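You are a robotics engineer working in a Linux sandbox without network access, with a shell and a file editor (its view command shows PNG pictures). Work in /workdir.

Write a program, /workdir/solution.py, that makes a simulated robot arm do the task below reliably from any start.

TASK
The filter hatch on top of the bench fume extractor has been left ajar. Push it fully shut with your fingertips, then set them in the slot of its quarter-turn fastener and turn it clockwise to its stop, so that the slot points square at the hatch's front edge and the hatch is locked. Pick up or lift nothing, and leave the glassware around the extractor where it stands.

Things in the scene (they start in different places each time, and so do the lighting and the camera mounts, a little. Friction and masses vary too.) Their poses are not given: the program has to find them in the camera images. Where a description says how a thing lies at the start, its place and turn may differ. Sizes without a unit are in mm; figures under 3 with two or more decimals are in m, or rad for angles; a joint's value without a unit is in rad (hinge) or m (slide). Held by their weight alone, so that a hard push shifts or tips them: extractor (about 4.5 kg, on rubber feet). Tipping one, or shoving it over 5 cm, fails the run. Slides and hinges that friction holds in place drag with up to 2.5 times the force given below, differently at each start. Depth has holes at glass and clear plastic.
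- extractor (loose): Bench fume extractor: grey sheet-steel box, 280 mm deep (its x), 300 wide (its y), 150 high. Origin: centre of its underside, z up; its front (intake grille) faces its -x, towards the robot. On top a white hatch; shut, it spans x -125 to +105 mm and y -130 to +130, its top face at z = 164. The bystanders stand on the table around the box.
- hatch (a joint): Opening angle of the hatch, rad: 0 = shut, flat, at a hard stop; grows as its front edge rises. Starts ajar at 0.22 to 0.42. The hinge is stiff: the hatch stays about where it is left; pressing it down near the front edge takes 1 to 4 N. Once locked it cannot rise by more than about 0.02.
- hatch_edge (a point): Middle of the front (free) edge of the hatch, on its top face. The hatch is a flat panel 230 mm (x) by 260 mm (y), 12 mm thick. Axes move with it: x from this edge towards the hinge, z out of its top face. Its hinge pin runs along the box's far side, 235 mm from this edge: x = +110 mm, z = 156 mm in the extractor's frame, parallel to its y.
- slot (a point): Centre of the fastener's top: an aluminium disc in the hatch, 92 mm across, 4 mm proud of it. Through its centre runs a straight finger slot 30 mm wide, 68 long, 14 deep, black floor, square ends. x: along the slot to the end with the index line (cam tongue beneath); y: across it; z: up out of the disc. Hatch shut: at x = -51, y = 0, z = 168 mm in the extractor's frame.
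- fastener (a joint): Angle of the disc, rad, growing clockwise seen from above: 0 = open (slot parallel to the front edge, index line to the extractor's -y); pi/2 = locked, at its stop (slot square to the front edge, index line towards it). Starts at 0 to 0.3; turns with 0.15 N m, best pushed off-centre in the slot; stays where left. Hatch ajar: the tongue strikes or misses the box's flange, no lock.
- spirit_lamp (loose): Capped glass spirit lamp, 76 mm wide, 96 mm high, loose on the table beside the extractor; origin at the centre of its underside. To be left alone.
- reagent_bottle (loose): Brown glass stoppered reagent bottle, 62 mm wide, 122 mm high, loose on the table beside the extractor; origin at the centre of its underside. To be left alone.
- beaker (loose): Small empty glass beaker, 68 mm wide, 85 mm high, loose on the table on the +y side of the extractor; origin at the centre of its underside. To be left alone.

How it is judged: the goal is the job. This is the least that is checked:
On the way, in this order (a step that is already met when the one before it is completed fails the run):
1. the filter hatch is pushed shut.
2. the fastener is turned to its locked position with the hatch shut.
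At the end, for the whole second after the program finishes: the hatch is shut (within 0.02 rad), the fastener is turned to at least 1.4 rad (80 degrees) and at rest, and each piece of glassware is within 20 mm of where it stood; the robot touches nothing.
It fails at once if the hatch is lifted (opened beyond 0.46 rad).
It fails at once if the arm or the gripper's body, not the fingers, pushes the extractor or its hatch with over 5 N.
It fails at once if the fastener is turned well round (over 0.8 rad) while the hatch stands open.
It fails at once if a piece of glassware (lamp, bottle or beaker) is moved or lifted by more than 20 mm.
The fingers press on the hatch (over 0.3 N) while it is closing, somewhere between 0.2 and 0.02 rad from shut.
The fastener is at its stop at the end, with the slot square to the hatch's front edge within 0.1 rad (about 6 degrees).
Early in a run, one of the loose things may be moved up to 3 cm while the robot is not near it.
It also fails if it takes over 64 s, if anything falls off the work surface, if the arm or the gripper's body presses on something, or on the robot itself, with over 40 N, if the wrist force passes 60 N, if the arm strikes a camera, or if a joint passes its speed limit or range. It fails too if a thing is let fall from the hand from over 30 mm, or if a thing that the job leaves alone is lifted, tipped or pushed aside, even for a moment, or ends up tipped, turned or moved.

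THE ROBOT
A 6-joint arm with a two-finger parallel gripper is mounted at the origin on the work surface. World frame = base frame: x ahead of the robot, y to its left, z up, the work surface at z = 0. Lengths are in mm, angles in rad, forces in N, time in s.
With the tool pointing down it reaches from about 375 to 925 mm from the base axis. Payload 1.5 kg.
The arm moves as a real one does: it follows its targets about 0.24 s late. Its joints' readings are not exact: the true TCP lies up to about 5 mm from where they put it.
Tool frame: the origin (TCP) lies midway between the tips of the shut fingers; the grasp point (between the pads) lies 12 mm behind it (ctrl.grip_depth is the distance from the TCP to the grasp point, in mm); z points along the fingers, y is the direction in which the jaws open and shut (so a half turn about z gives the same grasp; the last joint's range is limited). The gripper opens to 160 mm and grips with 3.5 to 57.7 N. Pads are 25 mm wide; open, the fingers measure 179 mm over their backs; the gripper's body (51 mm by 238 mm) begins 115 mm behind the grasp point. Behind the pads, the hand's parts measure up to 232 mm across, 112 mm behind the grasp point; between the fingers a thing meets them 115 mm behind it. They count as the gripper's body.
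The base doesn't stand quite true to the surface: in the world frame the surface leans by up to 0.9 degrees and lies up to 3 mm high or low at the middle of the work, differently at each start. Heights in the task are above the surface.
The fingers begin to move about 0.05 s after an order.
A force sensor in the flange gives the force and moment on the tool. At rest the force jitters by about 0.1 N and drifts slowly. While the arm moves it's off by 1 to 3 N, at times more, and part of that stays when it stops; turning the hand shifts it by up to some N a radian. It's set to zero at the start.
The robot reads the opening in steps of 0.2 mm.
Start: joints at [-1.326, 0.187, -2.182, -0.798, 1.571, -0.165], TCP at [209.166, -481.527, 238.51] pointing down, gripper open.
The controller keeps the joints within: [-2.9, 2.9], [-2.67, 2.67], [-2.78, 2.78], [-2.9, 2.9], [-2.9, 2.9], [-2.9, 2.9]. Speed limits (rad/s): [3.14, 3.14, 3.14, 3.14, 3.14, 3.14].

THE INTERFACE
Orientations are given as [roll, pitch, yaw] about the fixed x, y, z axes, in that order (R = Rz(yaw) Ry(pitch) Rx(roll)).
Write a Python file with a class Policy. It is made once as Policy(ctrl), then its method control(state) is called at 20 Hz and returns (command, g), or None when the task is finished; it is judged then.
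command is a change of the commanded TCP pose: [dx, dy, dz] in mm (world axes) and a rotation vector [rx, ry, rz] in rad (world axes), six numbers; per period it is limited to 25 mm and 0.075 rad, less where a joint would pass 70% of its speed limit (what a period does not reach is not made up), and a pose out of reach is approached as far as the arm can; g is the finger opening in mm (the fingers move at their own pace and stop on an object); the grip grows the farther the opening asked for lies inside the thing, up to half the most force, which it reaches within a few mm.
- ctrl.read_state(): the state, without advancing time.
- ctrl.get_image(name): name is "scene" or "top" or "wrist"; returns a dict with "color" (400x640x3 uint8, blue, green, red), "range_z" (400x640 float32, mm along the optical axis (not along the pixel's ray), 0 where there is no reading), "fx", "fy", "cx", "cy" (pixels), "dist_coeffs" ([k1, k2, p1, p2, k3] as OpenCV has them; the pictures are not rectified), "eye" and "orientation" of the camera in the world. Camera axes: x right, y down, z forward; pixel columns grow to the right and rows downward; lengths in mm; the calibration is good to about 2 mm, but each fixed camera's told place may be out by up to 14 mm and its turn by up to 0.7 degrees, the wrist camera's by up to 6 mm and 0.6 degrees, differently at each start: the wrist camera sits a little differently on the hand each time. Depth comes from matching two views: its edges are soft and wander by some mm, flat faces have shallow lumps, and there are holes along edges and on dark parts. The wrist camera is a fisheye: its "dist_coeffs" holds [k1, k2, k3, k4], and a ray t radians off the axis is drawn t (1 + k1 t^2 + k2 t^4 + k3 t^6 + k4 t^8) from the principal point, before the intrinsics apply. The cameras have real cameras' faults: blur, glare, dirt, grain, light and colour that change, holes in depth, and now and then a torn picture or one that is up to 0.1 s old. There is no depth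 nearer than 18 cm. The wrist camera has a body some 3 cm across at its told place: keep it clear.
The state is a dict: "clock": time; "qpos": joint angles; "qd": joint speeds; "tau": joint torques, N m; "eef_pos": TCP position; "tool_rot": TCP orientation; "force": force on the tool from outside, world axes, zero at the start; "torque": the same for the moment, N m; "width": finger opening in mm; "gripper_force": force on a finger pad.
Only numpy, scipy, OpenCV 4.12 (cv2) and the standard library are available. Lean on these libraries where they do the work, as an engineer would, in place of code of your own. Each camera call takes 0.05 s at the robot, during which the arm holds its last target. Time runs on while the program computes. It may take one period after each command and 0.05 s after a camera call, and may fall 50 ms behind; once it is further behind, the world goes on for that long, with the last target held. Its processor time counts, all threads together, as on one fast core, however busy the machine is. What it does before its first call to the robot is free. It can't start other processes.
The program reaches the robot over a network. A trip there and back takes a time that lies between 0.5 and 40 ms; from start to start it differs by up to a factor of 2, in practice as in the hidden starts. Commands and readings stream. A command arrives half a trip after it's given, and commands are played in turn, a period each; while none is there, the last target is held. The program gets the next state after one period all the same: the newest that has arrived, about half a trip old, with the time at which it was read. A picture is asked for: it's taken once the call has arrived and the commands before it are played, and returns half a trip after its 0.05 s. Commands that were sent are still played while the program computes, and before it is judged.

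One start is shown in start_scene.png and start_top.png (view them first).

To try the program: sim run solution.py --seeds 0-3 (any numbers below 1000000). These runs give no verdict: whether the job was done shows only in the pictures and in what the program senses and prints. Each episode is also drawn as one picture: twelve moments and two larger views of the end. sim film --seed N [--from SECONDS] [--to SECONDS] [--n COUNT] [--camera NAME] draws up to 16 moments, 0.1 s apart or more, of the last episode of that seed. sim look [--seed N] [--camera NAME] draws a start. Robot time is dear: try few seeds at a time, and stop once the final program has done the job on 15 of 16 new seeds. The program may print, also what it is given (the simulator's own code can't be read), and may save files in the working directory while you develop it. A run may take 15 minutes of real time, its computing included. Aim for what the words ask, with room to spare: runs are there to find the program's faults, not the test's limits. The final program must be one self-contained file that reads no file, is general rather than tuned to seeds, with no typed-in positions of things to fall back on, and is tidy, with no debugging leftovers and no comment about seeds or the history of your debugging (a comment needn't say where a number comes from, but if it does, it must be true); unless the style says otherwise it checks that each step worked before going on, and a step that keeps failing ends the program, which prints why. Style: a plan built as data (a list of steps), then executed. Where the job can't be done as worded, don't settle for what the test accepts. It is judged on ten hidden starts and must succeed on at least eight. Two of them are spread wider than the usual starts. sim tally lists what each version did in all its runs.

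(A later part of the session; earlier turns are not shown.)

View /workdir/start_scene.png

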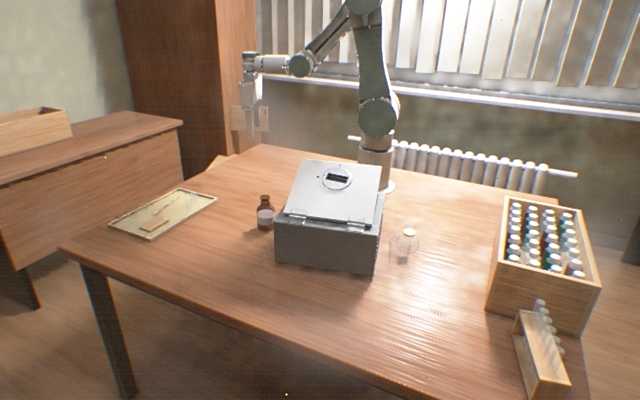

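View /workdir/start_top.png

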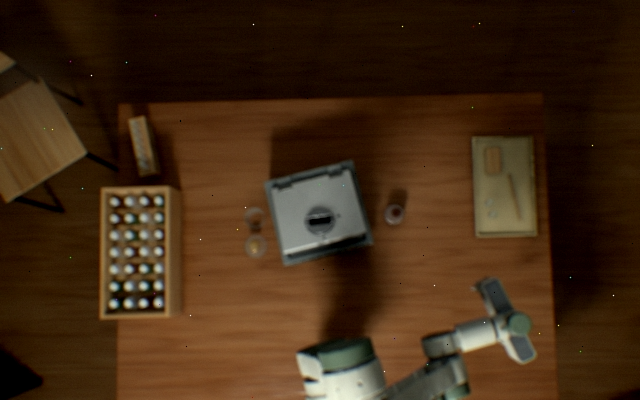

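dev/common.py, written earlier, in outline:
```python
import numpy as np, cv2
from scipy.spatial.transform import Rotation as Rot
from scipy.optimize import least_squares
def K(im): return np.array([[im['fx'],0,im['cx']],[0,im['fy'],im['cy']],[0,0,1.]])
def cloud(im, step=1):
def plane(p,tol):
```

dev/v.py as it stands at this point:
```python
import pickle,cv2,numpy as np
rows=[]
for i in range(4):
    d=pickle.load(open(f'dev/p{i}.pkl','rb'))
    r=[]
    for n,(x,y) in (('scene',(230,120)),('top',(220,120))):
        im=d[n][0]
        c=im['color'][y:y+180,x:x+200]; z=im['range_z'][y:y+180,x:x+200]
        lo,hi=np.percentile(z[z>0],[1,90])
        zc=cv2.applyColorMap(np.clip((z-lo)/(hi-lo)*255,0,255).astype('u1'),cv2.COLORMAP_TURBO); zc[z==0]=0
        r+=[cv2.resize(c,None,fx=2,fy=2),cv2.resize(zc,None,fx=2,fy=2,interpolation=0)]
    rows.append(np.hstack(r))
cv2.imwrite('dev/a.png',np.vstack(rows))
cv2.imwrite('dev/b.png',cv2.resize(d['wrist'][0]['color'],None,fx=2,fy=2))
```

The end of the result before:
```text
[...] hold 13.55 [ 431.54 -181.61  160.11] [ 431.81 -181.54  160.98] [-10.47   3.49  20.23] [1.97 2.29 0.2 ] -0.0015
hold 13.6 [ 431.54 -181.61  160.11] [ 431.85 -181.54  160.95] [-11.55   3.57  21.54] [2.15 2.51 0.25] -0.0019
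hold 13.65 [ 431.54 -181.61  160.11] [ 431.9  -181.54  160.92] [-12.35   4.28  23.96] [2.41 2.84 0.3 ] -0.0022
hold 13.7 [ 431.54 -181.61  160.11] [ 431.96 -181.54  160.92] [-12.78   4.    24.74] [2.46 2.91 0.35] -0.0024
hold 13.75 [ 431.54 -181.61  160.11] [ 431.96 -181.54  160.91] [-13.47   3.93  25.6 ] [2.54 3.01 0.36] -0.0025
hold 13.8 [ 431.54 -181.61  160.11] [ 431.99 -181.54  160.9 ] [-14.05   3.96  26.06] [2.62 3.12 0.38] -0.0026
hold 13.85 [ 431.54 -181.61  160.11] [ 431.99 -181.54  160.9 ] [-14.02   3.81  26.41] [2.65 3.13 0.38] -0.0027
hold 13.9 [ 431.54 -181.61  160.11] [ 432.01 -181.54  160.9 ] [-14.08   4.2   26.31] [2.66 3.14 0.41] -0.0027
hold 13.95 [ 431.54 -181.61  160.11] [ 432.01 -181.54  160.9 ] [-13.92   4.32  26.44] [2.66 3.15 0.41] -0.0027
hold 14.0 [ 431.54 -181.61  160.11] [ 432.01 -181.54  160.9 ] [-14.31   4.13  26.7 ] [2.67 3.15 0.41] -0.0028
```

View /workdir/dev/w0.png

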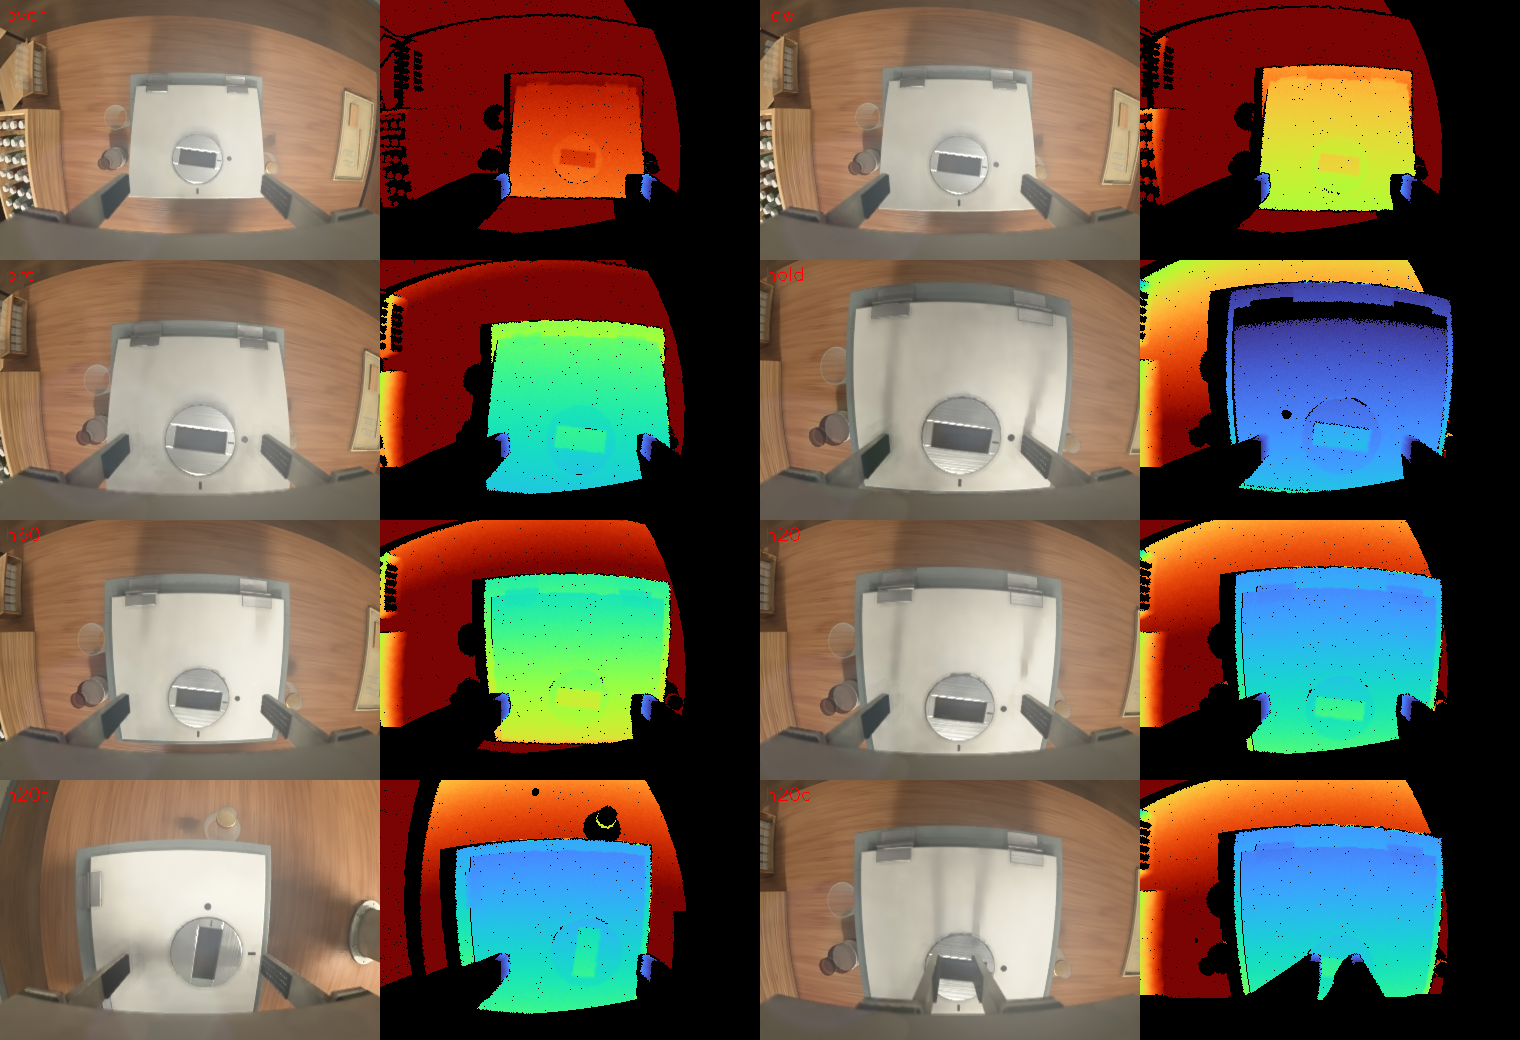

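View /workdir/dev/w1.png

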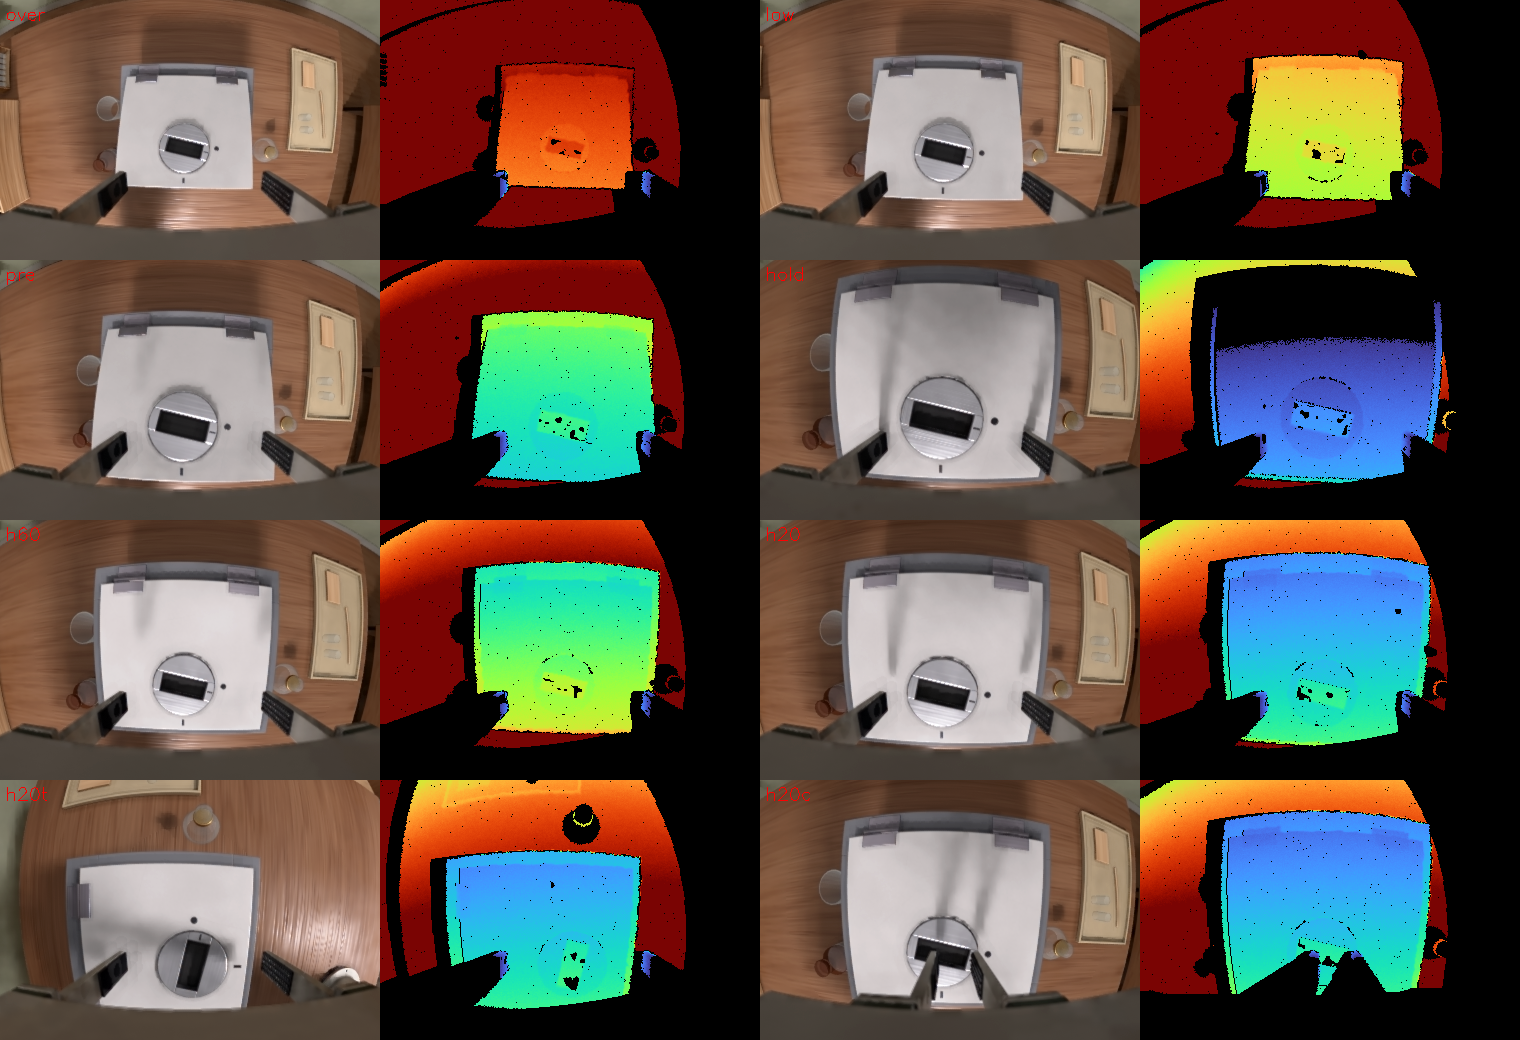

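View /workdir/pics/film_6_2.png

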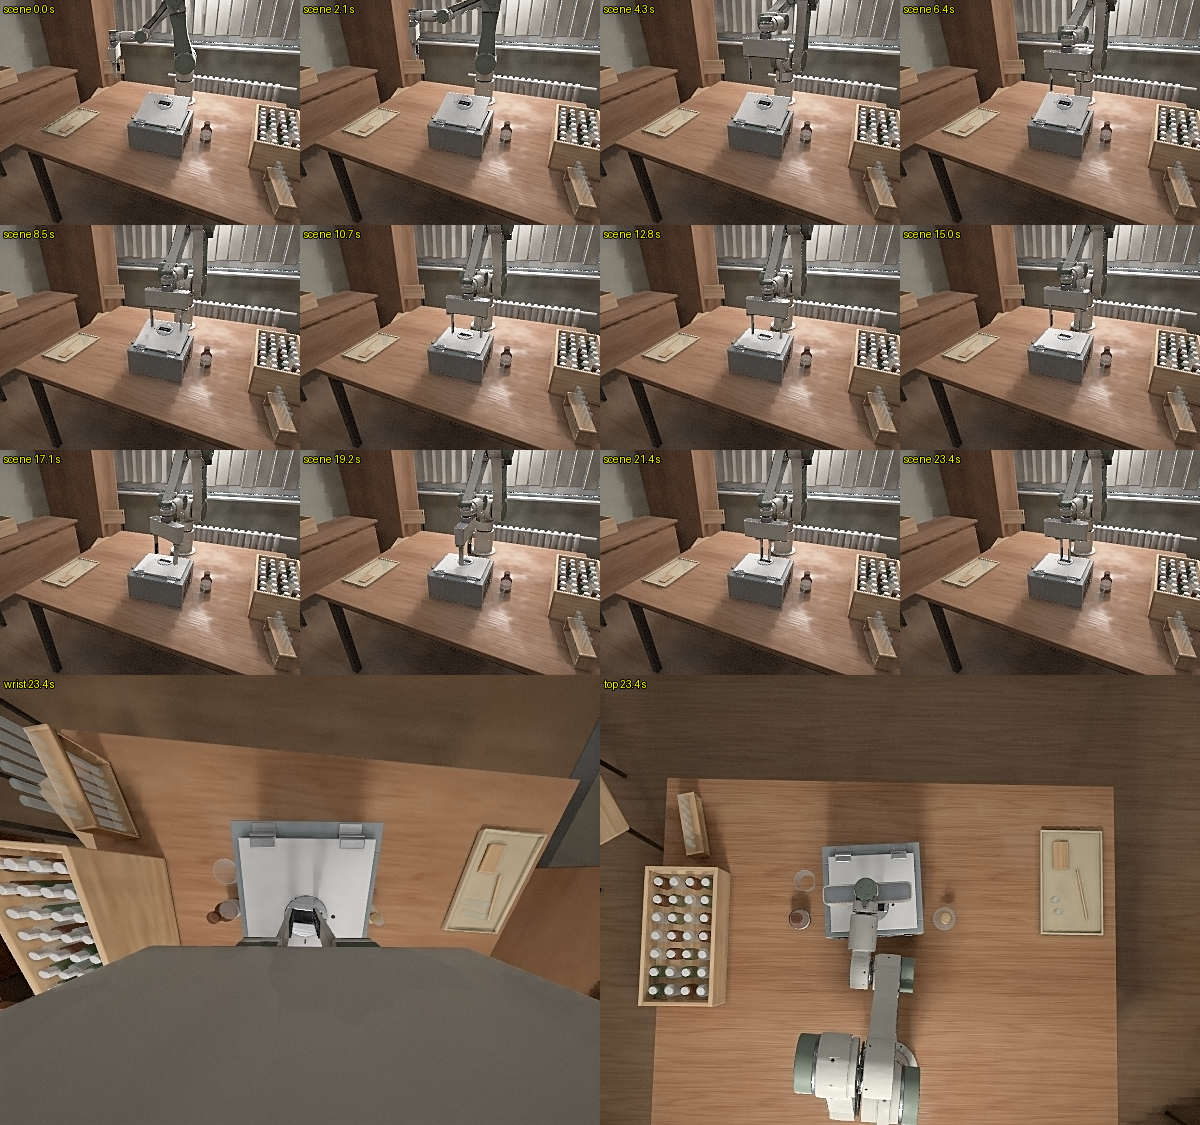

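```bash
cd /workdir; cat > dev/v3.py <<'E'
import pickle,sys; sys.path.insert(0,'dev')
from common import *
np.set_printoptions(precision=4,suppress=True,linewidth=170)
rows=[]
for i in range(2):
    log,ims=pickle.load(open(f'dev/q{i}.pkl','rb'))
    o=ims[0][1]; c=np.array(o[1:3]); yaw=o[3]; ex=np.array([np.cos(yaw),np.sin(yaw)])
    r=[];r2=[]
    for tag,st,im in ims[1:]:
        p,ok=cloud(im); d=np.linalg.norm(p[...,:2]-c,axis=2); ds=np.linalg.norm(p[...,:2]-c+51*ex,axis=2)
        k=plane(p[ok&(d<110)&(ds>60)&(p[...,2]>140)][::3],1.); t=plane(p[ok&(d<400)&(abs(p[...,2])<30)][::5],2.)
        print(tag,k[:2],t[:2],'rel',(k-t)[:2]@ex,'z',k@np.r_[c-51*ex,1],(k-t)@np.r_[c-51*ex,1], 'contact',k@np.r_[c-75*ex,1])
        if tag in('over','h60','h20','h20t'):
            g=np.arange(-80,80,.4); X,Y=np.meshgrid(-g,-g); xy=np.dstack([Y,X])+c-51*ex
            P=np.dstack([xy,xy@k[:2]+k[2]+4]); Pc=(P-im['eye'])@Rot.from_euler('xyz',im['orientation']).as_matrix()
            uv=cv2.fisheye.projectPoints(Pc.reshape(-1,1,3),np.zeros(3),np.zeros(3),K(im),im['dist_coeffs'])[0].reshape(400,400,2).astype('f4')
            r.append(cv2.remap(im['color'],uv,None,cv2.INTER_CUBIC))
            h=(p[...,2]-p[...,:2]@k[:2]-k[2]); hc=cv2.applyColorMap(np.clip((h+15)/25*255,0,255).astype('u1'),cv2.COLORMAP_TURBO); hc[~ok]=0
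            r2.append(cv2.remap(hc,uv,None,0))
    rows+=[np.hstack(r),np.hstack(r2)]
cv2.imwrite('dev/a.png',np.vstack(rows))
E
python dev/v3.py
```

View /workdir/dev/a.png

```text
over [-0.3668 -0.0129] [0.0048 0.005 ] rel -0.3720255132937349 z 219.07437232264573 216.77642766312266 contact 227.88026914558918
low [-0.3664 -0.0131] [0.0049 0.0049] rel -0.37166185068191154 z 218.89428362426492 216.84944039233378 contact 227.69094843552344
pre [-0.3662 -0.0125] [0.005  0.0047] rel -0.3715578564648071 z 218.647696565679 216.9851646506901 contact 227.43918522571607
hold [0.0033 0.0045] [0.0048 0.0048] rel -0.0014488241033713402 z 164.86699874688415 163.88576298916524 contact 164.7811779040839
h60 [0.0042 0.0044] [0.0043 0.0041] rel -4.0914626914760774e-05 z 165.48919924948459 163.74703894302996 contact 165.3821821139622
h20 [0.0041 0.0045] [0.0048 0.0047] rel -0.0006778313484920545 z 165.17023093808385 163.9245095112333 contact 165.0648750454715
h20t [0.0013 0.0076] [0.0008 0.0075] rel 0.0005609974921680519 z 165.04818473424035 163.88999986807244 contact 165.00628717422873
h20c [0.0044 0.0049] [0.0047 0.0043] rel -0.0003419035980363602 z 165.152856797304 163.87141968815294 contact 165.04188455915934
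over [-0.3498  0.0098] [0.0122 0.0066] rel -0.3618376877257704 z 224.31091878911215 222.48300396507227 contact 232.69958089993753
low [-0.3501  0.0099] [0.0122 0.0067] rel -0.3621385920289812 z 224.19873413360983 222.73880109601723 contact 232.59503340420997
pre [-0.3505  0.0101] [0.0122 0.0069] rel -0.3625988775837286 z 224.06660566095033 222.93535286994344 contact 232.4716772228755
hold [0.0114 0.0065] [0.0121 0.0069] rel -0.0007072955344184944 z 163.84611839977816 163.7329712124435 contact 163.56859017069164
h60 [0.0121 0.0066] [0.0122 0.0067] rel -4.28828645219464e-05 z 164.6932157682644 163.76358768965724 contact 164.3993180430611
h20 [0.0125 0.0072] [0.0122 0.0067] rel 0.00037980437704965866 z 164.34752550445708 163.81573229350803 contact 164.04328749380198
h20t [0.0219 0.0038] [0.0211 0.0025] rel 0.0008680901580730267 z 164.26392286556236 163.9192581025874 contact 163.73636728255113
h20c [0.0125 0.0069] [0.0122 0.007 ] rel 0.0003375412912991976 z 164.31104220039344 163.7561824172691 contact 164.00754312832504
```

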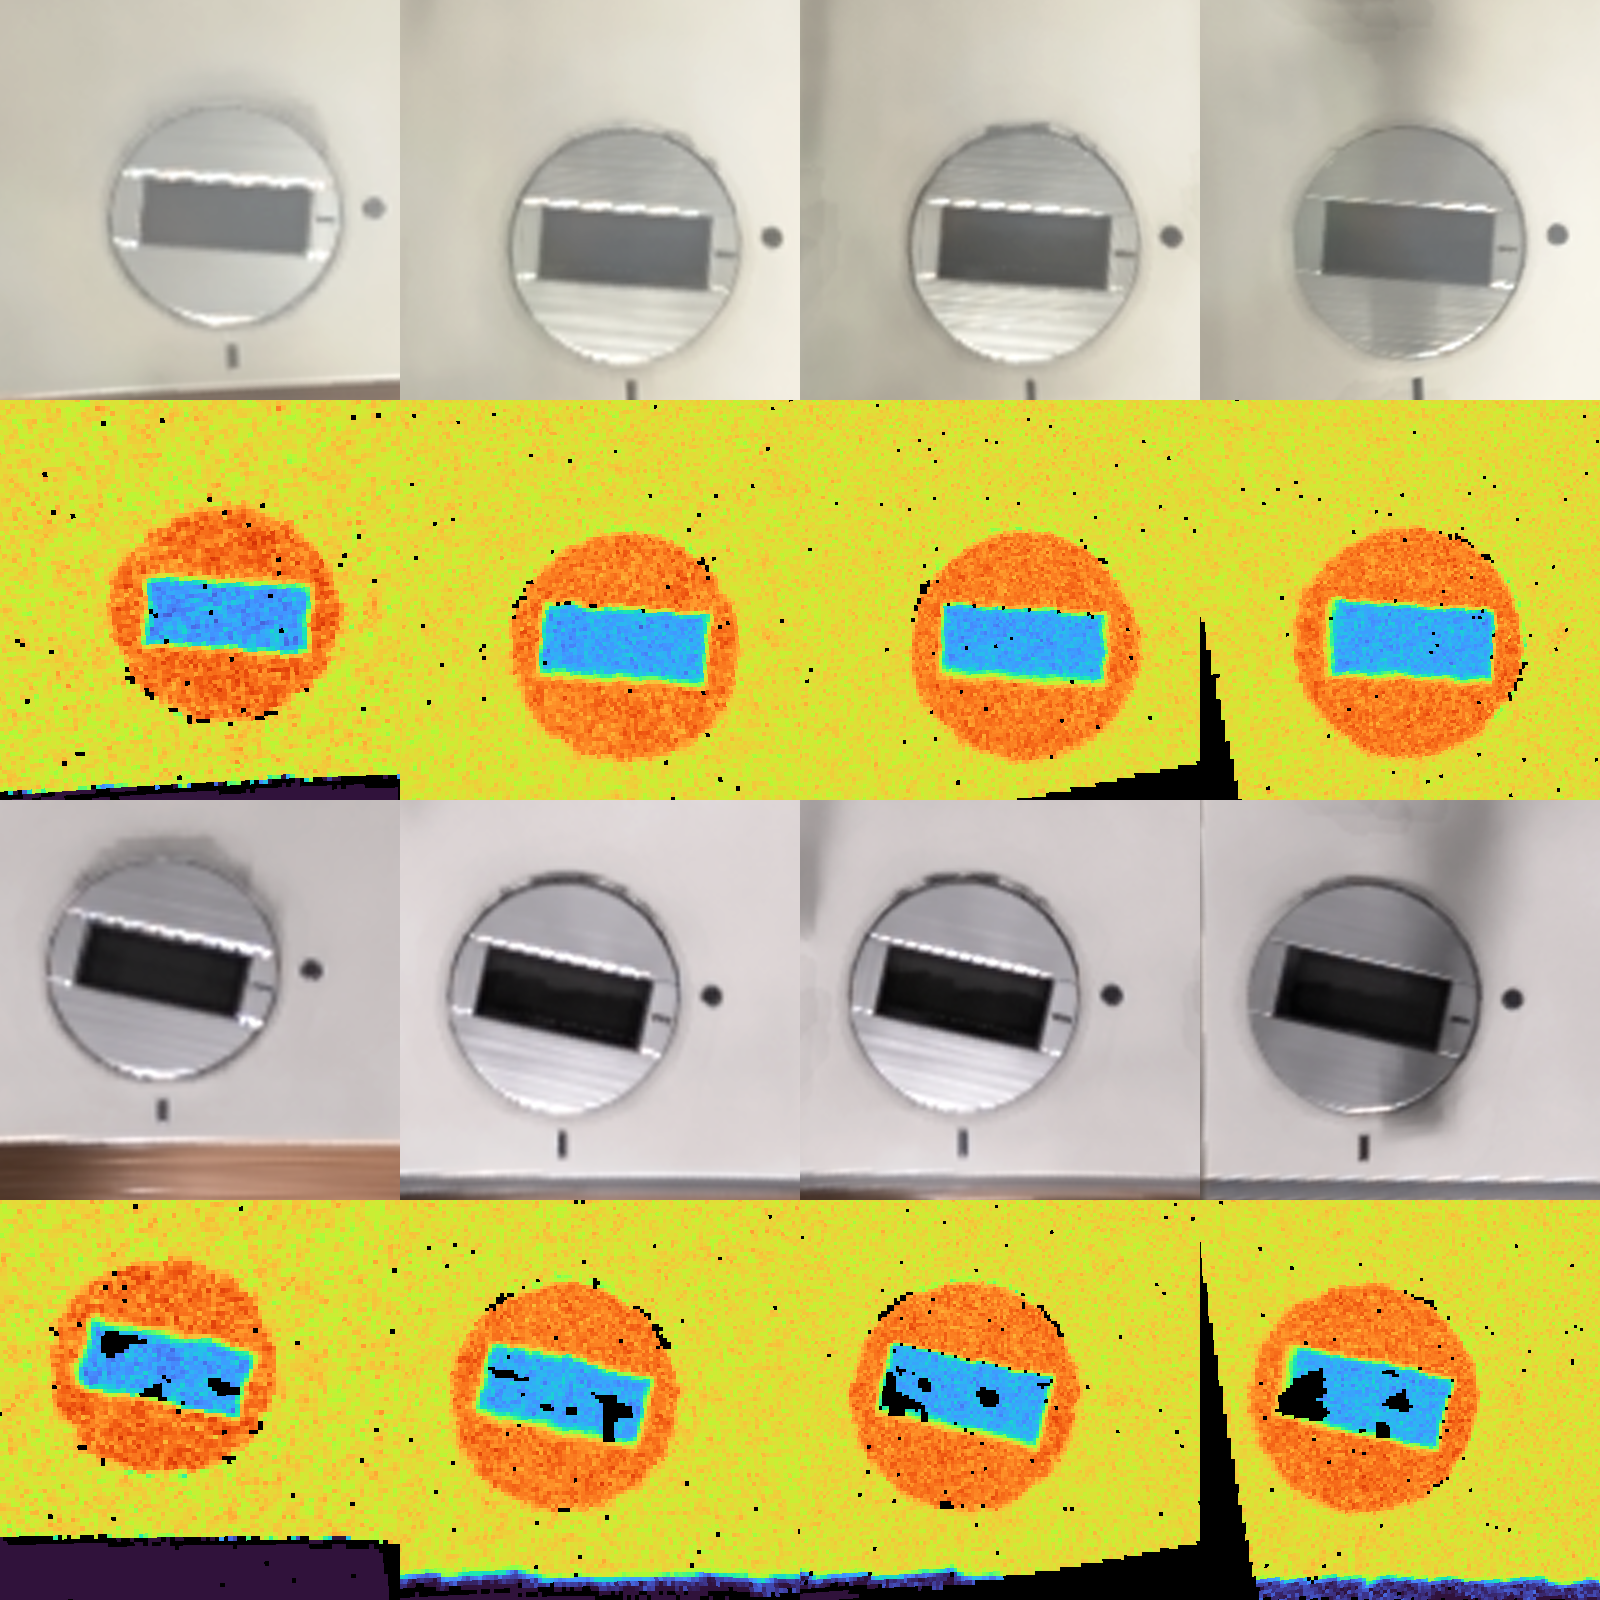

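```bash
cd /workdir; cat > solution.py <<'E'
"""Push the fume extractor's hatch shut and lock its quarter-turn fastener.

The top camera finds the extractor roughly and the wrist camera measures the hatch and the slot.
The open fingers press the hatch down on either side of the disc. Then both fingertips go into
the slot, one near each end, and turn it until the wrist feels the stop.
Lengths are in mm, angles in rad, forces in N, moments in N m.
"""
from collections import deque, namedtuple

import cv2
import numpy as np
from scipy.ndimage import gaussian_filter1d, map_coordinates
from scipy.optimize import least_squares
from scipy.spatial.transform import Rotation

cv2.setNumThreads(1)

# The extractor, in its own frame.
BOX_SIZE = (280.0, 300.0)
HATCH_SIZE = (230.0, 260.0)
HATCH_TOP = 164.0
HINGE = np.array([110.0, 0.0, 156.0])
SLOT = np.array([-51.0, 0.0, 168.0])
SLOT_LENGTH, SLOT_WIDTH, SLOT_DEPTH = 68.0, 30.0, 14.0
DISC_RADIUS, DISC_PROUD = 46.0, 4.0
LOCKED = np.pi / 2

# The robot.
PERIOD = 0.05
OPEN = 160.0
LAST_JOINT_RANGE = 2.8
UP = np.array([0.0, 0.0, 1.0])

# How the job is done.
TRAVEL_HEIGHT = 340.0                       # fingertips well above the hatch at its widest
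CHECK_HEIGHT = 280.0                        # the whole shut hatch is in the wrist camera's view
HOVER = 20.0                                # fingertips above the disc while aiming
PRESS_POINT = np.array([-90.0, 0.0, HATCH_TOP])
HEIGHT_DOUBT = 11.0                         # between a height that is seen and one that is felt
KEY_OPENING = 40.0                          # both fingers fit in the slot, near its ends
CREEP_SPEED, CREEP_RATE = 4.0, 0.05         # mm/s and rad/s when about to meet something hard
SHUT_WITHIN, LOCKED_WITHIN = 0.01, 0.05
TRIES = 3
DEADLINE = 60.0

Step = namedtuple("Step", "name action check resume")
View = namedtuple("View", "slot slot_yaw hatch_angle hatch_yaw table")


class StepFailed(Exception):
    """A step did not do what it should; the message says why."""


def require(condition, reason):
    if not condition:
        raise StepFailed(reason)


# ---------------------------------------------------------------- geometry

def nearest(angle, reference, period):
    """The angle, modulo the period, that lies closest to the reference."""
    return reference + (angle - reference + period / 2) % period - period / 2


def turn2d(angle):
    return np.array([[np.cos(angle), -np.sin(angle)], [np.sin(angle), np.cos(angle)]])


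def fit_plane(points, tolerance):
    """Robust fit of z = a x + b y + c; returns (a, b, c)."""
    require(len(points) > 200, "too little depth to fit a plane")
    points = points[::len(points) // 2000 + 1].astype(float)
    centre = points.mean(axis=0)
    design = np.c_[points[:, :2] - centre[:2], np.ones(len(points))]
    start = np.linalg.lstsq(design, points[:, 2], rcond=None)[0]
    a, b, c = least_squares(lambda k: design @ k - points[:, 2], start, jac=lambda k: design.copy(),
                            loss="cauchy", f_scale=tolerance, x_scale="jac").x
    return np.array([a, b, c - a * centre[0] - b * centre[1]])


def plane_z(plane, xy):
    return xy[..., :2] @ plane[:2] + plane[2]


def plane_axes(plane, yaw):
    """Axes, as columns: z normal to the plane, y in it and square to the heading yaw."""
    z = np.array([-plane[0], -plane[1], 1.0])
    side = np.array([-np.sin(yaw), np.cos(yaw)])
    y = np.r_[side, side @ plane[:2]]
    y, z = y / np.linalg.norm(y), z / np.linalg.norm(z)
    return np.column_stack([np.cross(y, z), y, z])


def on_hatch(point, angle):
    """Where a point of the shut hatch lies, in the extractor's frame, at this opening angle."""
    return HINGE + Rotation.from_euler("y", angle).apply(point - HINGE)


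# ---------------------------------------------------------------- vision

class Picture:
    """One camera picture, with a world point for each pixel."""
    rays = {}

    def __init__(self, ctrl, name):
        image = ctrl.get_image(name)
        self.matrix = np.array([[image["fx"], 0, image["cx"]], [0, image["fy"], image["cy"]], [0, 0, 1.0]])
        self.distortion = np.asarray(image["dist_coeffs"], float)
        self.lens = cv2.fisheye if name == "wrist" else cv2
        self.eye = np.asarray(image["eye"], float)
        self.axes = Rotation.from_euler("xyz", image["orientation"]).as_matrix()
        self.grey = cv2.cvtColor(image["color"], cv2.COLOR_BGR2GRAY).astype(np.float32)
        depth = image["range_z"]
        if name not in self.rays:
            rows, columns = np.indices(depth.shape, float)
            pixels = np.dstack([columns, rows]).reshape(-1, 1, 2)
            flat = self.lens.undistortPoints(pixels, self.matrix, self.distortion)
            self.rays[name] = np.dstack([flat.reshape(*depth.shape, 2), np.ones(depth.shape)])
        self.valid = depth > 0
        self.points = (self.rays[name] * depth[..., None]) @ self.axes.T + self.eye

    def pixels(self, points):
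        local = ((points - self.eye) @ self.axes).reshape(-1, 1, 3)
        pixels = self.lens.projectPoints(local, np.zeros(3), np.zeros(3), self.matrix, self.distortion)[0]
        return pixels.reshape(*points.shape[:-1], 2).astype(np.float32)

    def within(self, xy, radius):
        return self.valid & (np.hypot(self.points[..., 0] - xy[0], self.points[..., 1] - xy[1]) < radius)

    def above(self, plane):
        return self.points[..., 2] - plane_z(plane, self.points)


def blobs(mask, least_area):
    """The connected parts of a mask, with pinholes and thin strands removed."""
    mask = cv2.morphologyEx(mask.astype(np.uint8), cv2.MORPH_CLOSE, np.ones((3, 3)))
    mask = cv2.morphologyEx(mask, cv2.MORPH_OPEN, np.ones((5, 5)))
    count, labels, stats, _ = cv2.connectedComponentsWithStats(mask)
    return [labels == i for i in range(1, count) if stats[i, cv2.CC_STAT_AREA] >= least_area]


def find_box(picture):
    """Rough centre and yaw of the extractor: a box of its size whose top slopes down to the hinge."""
    reach = picture.within((0, 0), 1150) & ~picture.within((0, 0), 200)
    table = fit_plane(picture.points[reach & (np.abs(picture.points[..., 2]) < 60)], 4.0)
    height = picture.above(table)
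    raised = reach & (height > 110) & (height < 300)
    found = []
    for blob in blobs(raised, 1500):
        centre, size, degrees = cv2.minAreaRect(picture.points[blob & raised][:, :2].astype(np.float32))
        found.append((np.abs(np.sort(size) - BOX_SIZE).max(), centre, np.radians(degrees)))
    require(found and min(found)[0] < 60, "nothing of the extractor's size is in view")
    _, centre, side = min(found)
    slope = fit_plane(picture.points[raised & picture.within(centre, 105)], 3.0)[:2]
    require(np.linalg.norm(slope) > 0.1, "the box in view has no hatch standing ajar")
    return np.array(centre), nearest(side, np.arctan2(-slope[1], -slope[0]), np.pi / 2)


def match_slot(grey, relief):
    """Rough (x, y, angle) of the slot in maps at 1 mm a pixel whose first index is x."""
    half = int(DISC_RADIUS) + 6
    offsets = np.moveaxis(np.indices((2 * half + 1,) * 2) - half, 0, -1)
    disc = np.linalg.norm(offsets, axis=-1) < DISC_RADIUS
    relief = np.nan_to_num(relief)
    best = (-np.inf, None)
    for angle in np.linspace(0, np.pi, 30, endpoint=False):
        slot = (np.abs(offsets @ turn2d(angle)) < (SLOT_LENGTH / 2, SLOT_WIDTH / 2)).all(axis=-1)
        score = (cv2.matchTemplate(relief, (disc - 2.0 * slot).astype(np.float32), cv2.TM_CCOEFF_NORMED)
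                 + cv2.matchTemplate(grey, (~slot).astype(np.float32), cv2.TM_CCOEFF_NORMED))
        _, peak, _, (y, x) = cv2.minMaxLoc(score)
        if peak > best[0]:
            best = (peak, np.array([x + half, y + half, angle]))
    require(best[0] > 0.7, "the slot is not in view")
    return best[1]


def slot_outline():
    """Points on the slot's sides and ends, with their outward normals."""
    points, normals = [], []
    half = np.array([SLOT_LENGTH, SLOT_WIDTH]) / 2
    for normal in np.array([(1.0, 0), (-1, 0), (0, 1), (0, -1)]):
        along = np.abs(normal[::-1])
        for offset in np.arange(4 - half @ along, half @ along - 3, 2.0):
            points.append(normal * half + along * offset)
            normals.append(normal)
    return np.array(points), np.array(normals)


def refine_slot(grey, relief, pose):
    """Fit the pose to the slot's edges in brightness and in depth, and to the disc's rim in depth."""
    bearings = np.linspace(0, 2 * np.pi, 72, endpoint=False)
    radial = np.c_[np.cos(bearings), np.sin(bearings)]
    top = np.clip(relief, 0, 1)
    cues = [(grey, *slot_outline(), 0.4), (top, *slot_outline(), 1.0), (top, DISC_RADIUS * radial, -radial, 1.0)]
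    steps = np.arange(-5, 5.01, 0.25)
    edges = []
    for index, (image, points, normals, sigma) in enumerate(cues):
        lines = (points[:, None] + normals[:, None] * steps[:, None]) @ turn2d(pose[2]).T + pose[:2]
        rise = gaussian_filter1d(map_coordinates(image, np.moveaxis(lines, -1, 0), order=1), 2.0, order=1)
        for line, slope, point, normal in zip(lines, rise, points, normals):
            if np.isfinite(slope).all() and slope.max() > 0.02:
                edges.append([*line[slope.argmax()], *point, *normal, sigma, index])
    require(len(edges) > 60, "the slot's edges are not visible")
    seen, model, normals, sigma, cue = np.split(np.array(edges), [2, 4, 6, 7], axis=1)

    def misfit(p):
        """p: the pose, then how much each cue's outline is swollen by blur."""
        gap = (((seen - p[:2]) @ turn2d(p[2]) - model) * normals).sum(axis=1) - p[3:][cue[:, 0].astype(int)]
        return np.r_[gap / sigma[:, 0], p[3:]]

    fit = least_squares(misfit, np.r_[pose, np.zeros(len(cues))], loss="cauchy", x_scale="jac")
    require((np.abs(fit.fun) < 2).sum() > 60, "the slot's edges do not fit its shape")
    return fit.x[:3]


def see_hatch(picture, centre, yaw):
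    """Measure hatch and slot in a wrist picture, given the extractor's rough centre and yaw.

    The View's hatch_yaw is None unless the hatch's whole outline is seen.
    """
    z = picture.points[..., 2]
    table = fit_plane(picture.points[picture.within(centre, 450) & (np.abs(z) < 35)], 1.5)
    raised = (z > 135) & (z < 300)
    hatch = fit_plane(picture.points[raised & picture.within(centre, 100)], 1.0)
    flush = raised & picture.within(centre, 260) & (np.abs(picture.above(hatch)) < 2.5)
    hatch = fit_plane(picture.points[flush], 1.0)
    axes = plane_axes(hatch, yaw)

    half = 140
    middle = centre + turn2d(yaw) @ SLOT[:2]
    origin = np.r_[middle, plane_z(hatch, middle)] + DISC_PROUD * axes[:, 2]
    grid = origin + np.moveaxis(np.indices((2 * half + 1,) * 2) - half, 0, -1) @ axes[:, :2].T
    pixels = picture.pixels(grid)
    relief = np.where(picture.valid, np.clip(picture.above(hatch) / DISC_PROUD, -1, 1), np.nan)
    relief = cv2.remap(relief.astype(np.float32), pixels, None, cv2.INTER_LINEAR)
    grey = cv2.remap(picture.grey, pixels, None, cv2.INTER_CUBIC)
    pose = refine_slot(grey, relief, match_slot(grey, relief))

    hatch_yaw = None
    for blob in blobs(flush, 3000):
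        flat = picture.points[blob & flush] @ axes[:, :2]
        _, size, degrees = cv2.minAreaRect(flat.astype(np.float32))
        if np.abs(np.sort(size) - HATCH_SIZE).max() < 25:
            hatch_yaw = yaw + nearest(np.radians(degrees), 0, np.pi / 2)
    angle = np.arccos(min(1.0, axes[:, 2] @ plane_axes(table, yaw)[:, 2]))
    # The slot's yaw is that of its cross axis: equal to the hatch's when open, pi/2 less when locked.
    slot_yaw = yaw + nearest(pose[2] - np.pi / 2, -LOCKED / 2, np.pi)
    return View(origin + axes[:, :2] @ (pose[:2] - half), slot_yaw, angle, hatch_yaw, table)


# ---------------------------------------------------------------- the job

class Policy:
    def __init__(self, ctrl):
        self.ctrl = ctrl
        self.state = None
        self.history = deque(maxlen=5)
        self.opening = OPEN
        self.centre = self.box_yaw = None   # the extractor on the table
        self.view = None                    # the latest wrist measurement
        self.hatch_z = None                 # TCP height at which the fingers felt the shut hatch
        self.camera_error = np.zeros(2)     # sideways error of the wrist camera, in the hand's frame
        self.turn_left = None               # from the slot's present angle to its stop
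        self.free_force = None              # force readings in the air at both ends of the turn
        self.plan = [
            Step("find the extractor", self.find_extractor, None, None),
            Step("measure the hatch", self.go_above_hatch, self.check_hatch_seen, None),
            Step("push the hatch shut", self.push_hatch, self.check_shut, "measure the hatch"),
            Step("calibrate the wrist camera", self.calibrate, None, None),
            Step("line up with the slot", self.line_up, self.check_lined_up, None),
            Step("set the fingertips in the slot", self.insert, self.check_inserted, "calibrate the wrist camera"),
            Step("turn the fastener", self.turn_fastener, self.check_locked, "line up with the slot"),
        ]
        self.commands = self.execute()

    def control(self, state):
        self.state = state
        self.history.append(state)
        command = next(self.commands, None)
        return None if command is None else (command, self.opening)

    def execute(self):
        """Run the plan. After a failed step, lift clear and go on from the step that it names."""
        names = [step.name for step in self.plan]
        failures = dict.fromkeys(names, 0)
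        index = 0
        while index < len(self.plan):
            step = self.plan[index]
            try:
                for command in step.action():
                    require(self.state["clock"] < DEADLINE, "out of time")
                    yield command
                if step.check:
                    step.check()
                index += 1
            except StepFailed as reason:
                failures[step.name] += 1
                print(f"{self.state['clock']:.1f} s: could not {step.name}: {reason}")
                yield from self.lift_clear()
                if failures[step.name] == TRIES or self.state["clock"] > DEADLINE:
                    print(f"Stopped: could not {step.name}: {reason}")
                    return
                index = names.index(step.resume or step.name)
        print(f"{self.state['clock']:.1f} s: hatch shut ({self.view.hatch_angle:.3f} rad) "
              f"and fastener locked ({self.fastener_angle():.3f} rad)")

    # ---- sensing

    @property
    def tcp(self):
        return np.array(self.state["eef_pos"], float)

    @property
    def yaw(self):
        """The hand's yaw, unwrapped: pointing down, it is the first joint's angle less the last's."""
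        joints = self.state["qpos"]
        return nearest(self.state["tool_rot"][2], joints[0] - joints[5], 2 * np.pi)

    def steady(self, key):
        return np.mean([state[key] for state in self.history], axis=0)

    def look(self, whole_hatch=False):
        """Measure with the wrist camera until two pictures agree, and keep their mean."""
        views, reason = [], "the wrist pictures disagree"
        for _ in range(6):
            try:
                view = see_hatch(Picture(self.ctrl, "wrist"), self.centre, self.box_yaw)
                require(view.hatch_yaw is not None or not whole_hatch, "the hatch's outline is not in view")
            except StepFailed as failure:
                reason = str(failure)
                continue
            view = view if whole_hatch else view._replace(hatch_yaw=self.box_yaw)
            for other in views:
                if (np.linalg.norm(view.slot - other.slot) < 1.0 and abs(view.slot_yaw - other.slot_yaw) < 0.025
                        and abs(view.hatch_yaw - other.hatch_yaw) < 0.025):
                    self.view = View(*((a + b) / 2 for a, b in zip(view, other)))
                    self.box_yaw = self.view.hatch_yaw
                    self.centre = (self.view.slot - self.box_axes() @ on_hatch(SLOT, self.view.hatch_angle))[:2]
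                    return
            views.append(view)
        raise StepFailed(reason)

    def box_axes(self):
        return plane_axes(self.view.table, self.box_yaw)

    def to_world(self, point):
        return np.r_[self.centre, plane_z(self.view.table, self.centre)] + self.box_axes() @ point

    def fastener_angle(self):
        return self.box_yaw - self.view.slot_yaw

    def slot_xy(self):
        """The slot's centre as last seen, less the camera's error; the hand must not have turned since."""
        return self.view.slot[:2] - turn2d(self.yaw) @ self.camera_error

    def key_yaw(self):
        """Hand yaw with the jaws along the slot, from which the last joint can make the whole turn."""
        last_joint_at_end = self.state["qpos"][0] - self.box_yaw + LOCKED + 0.3
        return self.view.slot_yaw + (np.pi if last_joint_at_end > LAST_JOINT_RANGE else 0.0)

    # ---- motion

    def settle(self):
        """Hold until the arm and the fingers are at rest."""
        for tick in range(40):
            yield np.zeros(6)
            old, new = self.history[0], self.history[-1]
            if (tick >= 8 and np.linalg.norm(np.subtract(new["eef_pos"], old["eef_pos"])) < 0.25
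                    and abs(new["qpos"][5] - old["qpos"][5]) < 0.002 and abs(new["width"] - old["width"]) < 0.5):
                return

    def follow(self, path, rotation, seconds):
        """Ease along path(s), s from 0 to 1, while turning by a rotation vector."""
        time = np.linspace(0, 1, int(max(seconds, 0.25) / PERIOD) + 1)
        progress = time * time * (3 - 2 * time)
        for a, b in zip(progress, progress[1:]):
            yield np.r_[path(b) - path(a), rotation * (b - a)]

    def shift(self, offset=(0, 0, 0), turn=0.0, speed=120.0):
        offset = np.asarray(offset, float)
        yield from self.follow(lambda s: s * offset, turn * UP, max(np.linalg.norm(offset) / speed, abs(turn) / 0.8))

    def go_to(self, target, yaw, speed=120.0):
        """From rest in free air to rest at the target, pointing down, swinging round the base."""
        start, end = (np.array([np.hypot(p[0], p[1]), np.arctan2(p[1], p[0]), p[2]]) for p in (self.tcp, target))

        def path(s):
            radius, bearing, z = start + s * (end - start)
            return np.array([radius * np.cos(bearing), radius * np.sin(bearing), z])

        tilt = Rotation.from_euler("xyz", [np.pi, 0, self.yaw]) * Rotation.from_euler("xyz", self.state["tool_rot"]).inv()
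        if tilt.magnitude() > 0.005:
            yield np.r_[0, 0, 0, tilt.as_rotvec()]
        turn = yaw - self.yaw
        yield from self.follow(path, turn * UP, max(np.linalg.norm(target - self.tcp) / speed, abs(turn) / 0.9))
        yield from self.settle()

    def lift_clear(self):
        """Straight up out of any contact; the fingers open once they are clear of the slot."""
        yield from self.shift(30 * UP, speed=50.0)
        yield from self.settle()
        self.opening = OPEN
        yield from self.settle()

    def hover(self, xy, yaw):
        yield from self.go_to(np.r_[xy, self.hatch_z + DISC_PROUD + HOVER], yaw)

    # ---- steps

    def find_extractor(self):
        yield from self.shift(max(0.0, TRAVEL_HEIGHT - self.tcp[2]) * UP)
        yield from self.settle()
        try:
            self.centre, self.box_yaw = find_box(Picture(self.ctrl, "top"))
        except StepFailed:
            self.centre, self.box_yaw = find_box(Picture(self.ctrl, "scene"))

    def go_above_hatch(self):
        xy = self.centre + turn2d(self.box_yaw) @ PRESS_POINT[:2]
        yield from self.go_to(np.r_[xy, TRAVEL_HEIGHT], self.box_yaw, speed=280.0)
        self.look(whole_hatch=True)

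    def check_hatch_seen(self):
        height = self.view.slot[2] - self.to_world(on_hatch(SLOT, self.view.hatch_angle))[2]
        require(abs(height) < 8, f"the slot is {height:.0f} mm off the height that the hatch's angle gives")

    def push_hatch(self):
        """Follow the hatch's arc with the open fingertips, then creep down until its stop pushes back."""
        radius = HINGE[0] - PRESS_POINT[0]
        first, last = self.view.hatch_angle + 25 / radius, HEIGHT_DOUBT / radius

        def arc(s):
            return self.to_world(on_hatch(PRESS_POINT, first + s * (last - first)))

        yield from self.go_to(arc(0), self.box_yaw)
        zero = self.steady("force")
        for command in self.follow(arc, np.zeros(3), (first - last) * radius / 30.0):
            require(np.linalg.norm(self.state["force"] - zero) < 25, "the hatch is blocked")
            yield command
        pushes = deque(maxlen=20)
        for _ in range(int(2 * HEIGHT_DOUBT / (CREEP_SPEED * PERIOD))):
            pushes.append(self.state["force"][2] - zero[2])
            if pushes[-1] > min(np.median(pushes) + 6, 25):
                break
            yield np.r_[-CREEP_SPEED * PERIOD * UP, 0, 0, 0]
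        else:
            raise StepFailed("its stop was not felt")
        self.hatch_z = self.tcp[2]
        yield from self.shift((DISC_PROUD + HOVER) * UP, speed=50.0)
        yield from self.settle()
        yield from self.hover(self.to_world(SLOT)[:2], self.box_yaw)
        self.look()

    def check_shut(self):
        require(self.view.hatch_angle < SHUT_WITHIN, f"it is still {self.view.hatch_angle:.3f} rad open")

    def calibrate(self):
        """See the slot from both ends of the turn: the camera's error turns with the hand, the slot does not."""
        xy, start = self.view.slot[:2], self.key_yaw()
        rows, seen, self.free_force = [], [], []
        for yaw in (start - LOCKED, start):
            yield from self.hover(xy, yaw)
            self.free_force.append((self.yaw, self.steady("force")))
            self.look()
            rows.append(np.c_[np.eye(2), turn2d(self.yaw)])
            seen.append(self.view.slot[:2])
        error = np.linalg.solve(np.vstack(rows), np.concatenate(seen))[2:]
        require(np.linalg.norm(error) < 15, "the two views of the slot disagree")
        self.camera_error = error

    def line_up(self):
        self.look()
        for _ in range(3):
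            yield from self.hover(self.slot_xy(), self.key_yaw())
            self.look()
            if self.is_lined_up():
                break
        self.turn_left = LOCKED - self.fastener_angle()

    def is_lined_up(self):
        return np.linalg.norm(self.slot_xy() - self.tcp[:2]) < 0.8 and abs(self.key_yaw() - self.yaw) < 0.02

    def check_lined_up(self):
        require(self.is_lined_up(), "the hand does not come to rest over the slot")
        self.check_shut()

    def insert(self):
        """Creep into the slot until the fingertips touch something, and ease off it."""
        self.opening = KEY_OPENING
        rim = self.hatch_z + DISC_PROUD
        yield from self.go_to(np.r_[self.slot_xy(), rim + 4], self.key_yaw(), speed=30.0)
        require(abs(self.state["width"] - KEY_OPENING) < 2, "the fingers did not reach their opening")
        zero = self.steady("force")
        for _ in range(int((SLOT_DEPTH + 10) / (CREEP_SPEED * PERIOD))):
            if self.state["force"][2] - zero[2] > 4:
                break
            yield np.r_[-CREEP_SPEED * PERIOD * UP, 0, 0, 0]
        else:
            raise StepFailed("its floor was not felt")
        yield np.r_[2 * UP, 0, 0, 0]
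        yield from self.settle()

    def check_inserted(self):
        depth = self.hatch_z + DISC_PROUD - self.tcp[2]
        require(depth > SLOT_DEPTH / 2, f"the fingertips are only {depth:.1f} mm below the disc's top")

    def give_way(self):
        """A small sideways move with the load on the fingers, so that both drive the disc alike."""
        (end, at_end), (start, at_start) = self.free_force
        zero = at_start + (at_end - at_start) * (self.yaw - start) / (end - start)
        load = (self.state["force"] - zero)[:2]
        size = np.linalg.norm(load)
        require(size < 30, "the fingers are jammed in the slot")
        return np.r_[load / max(size, 1.0) * max(size - 2.0, 0.0) * 0.25 * PERIOD, 0]

    def turn_fastener(self):
        """Turn clockwise by the angle that was seen, then creep through the fingers' play to the stop."""
        zero = self.steady("torque")[2]
        moments = []
        sweep = max(self.turn_left - 0.02, 0.0)
        for command in self.follow(lambda s: np.zeros(3), -sweep * UP, sweep / 0.4):
            moments.append(self.state["torque"][2] - zero)
            if moments[-1] > 1.0:
                break
            yield command + np.r_[self.give_way(), 0, 0, 0]
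        drag = np.median(moments)
        for _ in range(int(0.3 / (CREEP_RATE * PERIOD))):
            if self.state["torque"][2] - zero > drag + 0.3:
                break
            yield np.r_[self.give_way(), -CREEP_RATE * PERIOD * UP]
        yield from self.shift(turn=0.08)
        yield from self.settle()
        yield from self.shift(25 * UP, speed=40.0)
        yield from self.settle()
        self.opening = OPEN
        yield from self.go_to(np.r_[self.tcp[:2], CHECK_HEIGHT], self.yaw)
        self.look(whole_hatch=True)

    def check_locked(self):
        self.check_shut()
        angle = self.fastener_angle()
        require(abs(angle - LOCKED) < LOCKED_WITHIN, f"it stands at {angle:.2f} rad")
E
cat > dev/off.py <<'E'
import pickle,sys,time; sys.path.insert(0,'.')
from solution import *
np.set_printoptions(precision=3,suppress=True,linewidth=170)
class C:
    def __init__(s,im): s.im=im
    def get_image(s,n): return s.im
for i in range(4):
    d=pickle.load(open(f'dev/p{i}.pkl','rb'))
    for n in('top','scene'):
        for im in d[n]:
            try: print(i,n,find_box(Picture(C(im),n)))
            except StepFailed as e: print(i,n,e)
for i in range(2):
    log,ims=pickle.load(open(f'dev/q{i}.pkl','rb'))
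    o=ims[0][1]
    for tag,st,im in ims[1:]:
        t=time.time()
        try: v=see_hatch(Picture(C(im),'wrist'),np.array(o[1:3]),o[3]); print(tag,v.slot,round(v.slot_yaw,4),round(v.hatch_angle,4),v.hatch_yaw,round(time.time()-t,2))
        except StepFailed as e: print(tag,e)
    print([ (round(l[1]['clock'],2),round(l[1]['width'])) for l in log if l[0]=='h20c'][::4])
E
python dev/off.py
```

```text
0 top (array([587.626,  55.458]), np.float64(0.038794979162537935))
0 top (array([586.399,  55.195]), np.float64(0.0512739444970256))
0 top (array([587.057,  56.757]), np.float64(0.06342728013160226))
0 scene nothing of the extractor's size is in view
0 scene nothing of the extractor's size is in view
0 scene nothing of the extractor's size is in view
1 top (array([ 506.399, -180.104]), np.float64(0.021921506746175434))
1 top (array([ 508.828, -179.531]), np.float64(0.011317190437264979))
1 top (array([ 507.935, -178.773]), np.float64(0.023108750201916606))
1 scene (array([ 494.386, -184.291]), np.float64(0.025948807606215096))
1 scene (array([ 480.499, -175.503]), np.float64(0.008445767549198346))
1 scene nothing of the extractor's size is in view
2 top (array([508.317, 134.93 ]), np.float64(0.7505560268559415))
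2 top (array([508.666, 137.624]), np.float64(0.7806257787240263))
2 top (array([508.918, 133.312]), np.float64(0.7280358040460135))
2 scene nothing of the extractor's size is in view
2 scene nothing of the extractor's size is in view
2 scene nothing of the extractor's size is in view
3 top (array([610.812,  48.723]), np.float64(0.11396893023026178))
3 top (array([611.222,  49.195]), np.float64(0.11587498791194517))
3 top (array([611.469,  48.877]), np.float64(0.12031703241927805))
3 scene (array([592.022,  45.568]), np.float64(0.1431283803482437))
3 scene (array([598.483,  42.381]), np.float64(0.16477149105315414))
3 scene nothing of the extractor's size is in view
over [530.105  42.181 225.674] -0.0735 0.3562 0.04180783827088019 0.28
low [530.328  42.46  225.413] -0.0728 0.3562 0.04417885058937765 0.18
pre [530.514  42.856 225.05 ] -0.0733 0.3564 0.05204729318807111 0.14
hold [517.213  42.725 168.677] -0.0673 0.0005 0.07494149871645184 0.14
h60 [516.867  42.65  169.308] -0.0674 0.0006 0.04658421768593701 0.15
h20 [517.093  42.901 168.971] -0.0655 0.0004 0.04966269874801421 0.16
h20t [519.037  49.238 168.995] -0.0731 0.0004 0.05464387525089842 0.17
h20c [516.908  42.238 168.933] -0.0689 0.0011 0.04773270590603351 0.16
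[(18.92, 160), (19.2, 144), (19.4, 105), (19.6, 64), (19.8, 37), (20.0, 36), (20.2, 36), (20.4, 36), (20.6, 36), (20.8, 36), (21.0, 36), (21.2, 36), (21.4, 36), (21.6, 36), (21.8, 36), (22.0, 36)]
over [ 468.423 -166.178  224.324] -0.2231 0.3488 -0.014329716650470559 0.14
low [ 468.846 -166.385  223.999] -0.2221 0.3483 -0.011836065763774606 0.18
pre [ 469.32  -166.709  223.694] -0.2253 0.3494 -0.004124882827450271 0.17
hold [ 457.164 -166.977  167.93 ] -0.2196 0.0005 None 0.16
h60 [ 456.728 -166.367  168.833] -0.2169 0.0007 -0.006569664708143019 0.18
h20 [ 456.947 -166.573  168.446] -0.2181 0.0007 -0.006020520891368619 0.16
h20t [ 456.312 -166.031  168.467] -0.2172 0.0022 None 0.16
h20c [ 456.972 -166.535  168.417] -0.2183 0.001 -0.004002910049524466 0.15
[(19.43, 160), (19.71, 143), (19.91, 103), (20.11, 62), (20.31, 37), (20.51, 36), (20.71, 36), (20.91, 36), (21.11, 36), (21.31, 36), (21.51, 36), (21.71, 36), (21.91, 36), (22.11, 36), (22.31, 36), (22.51, 36)]
```

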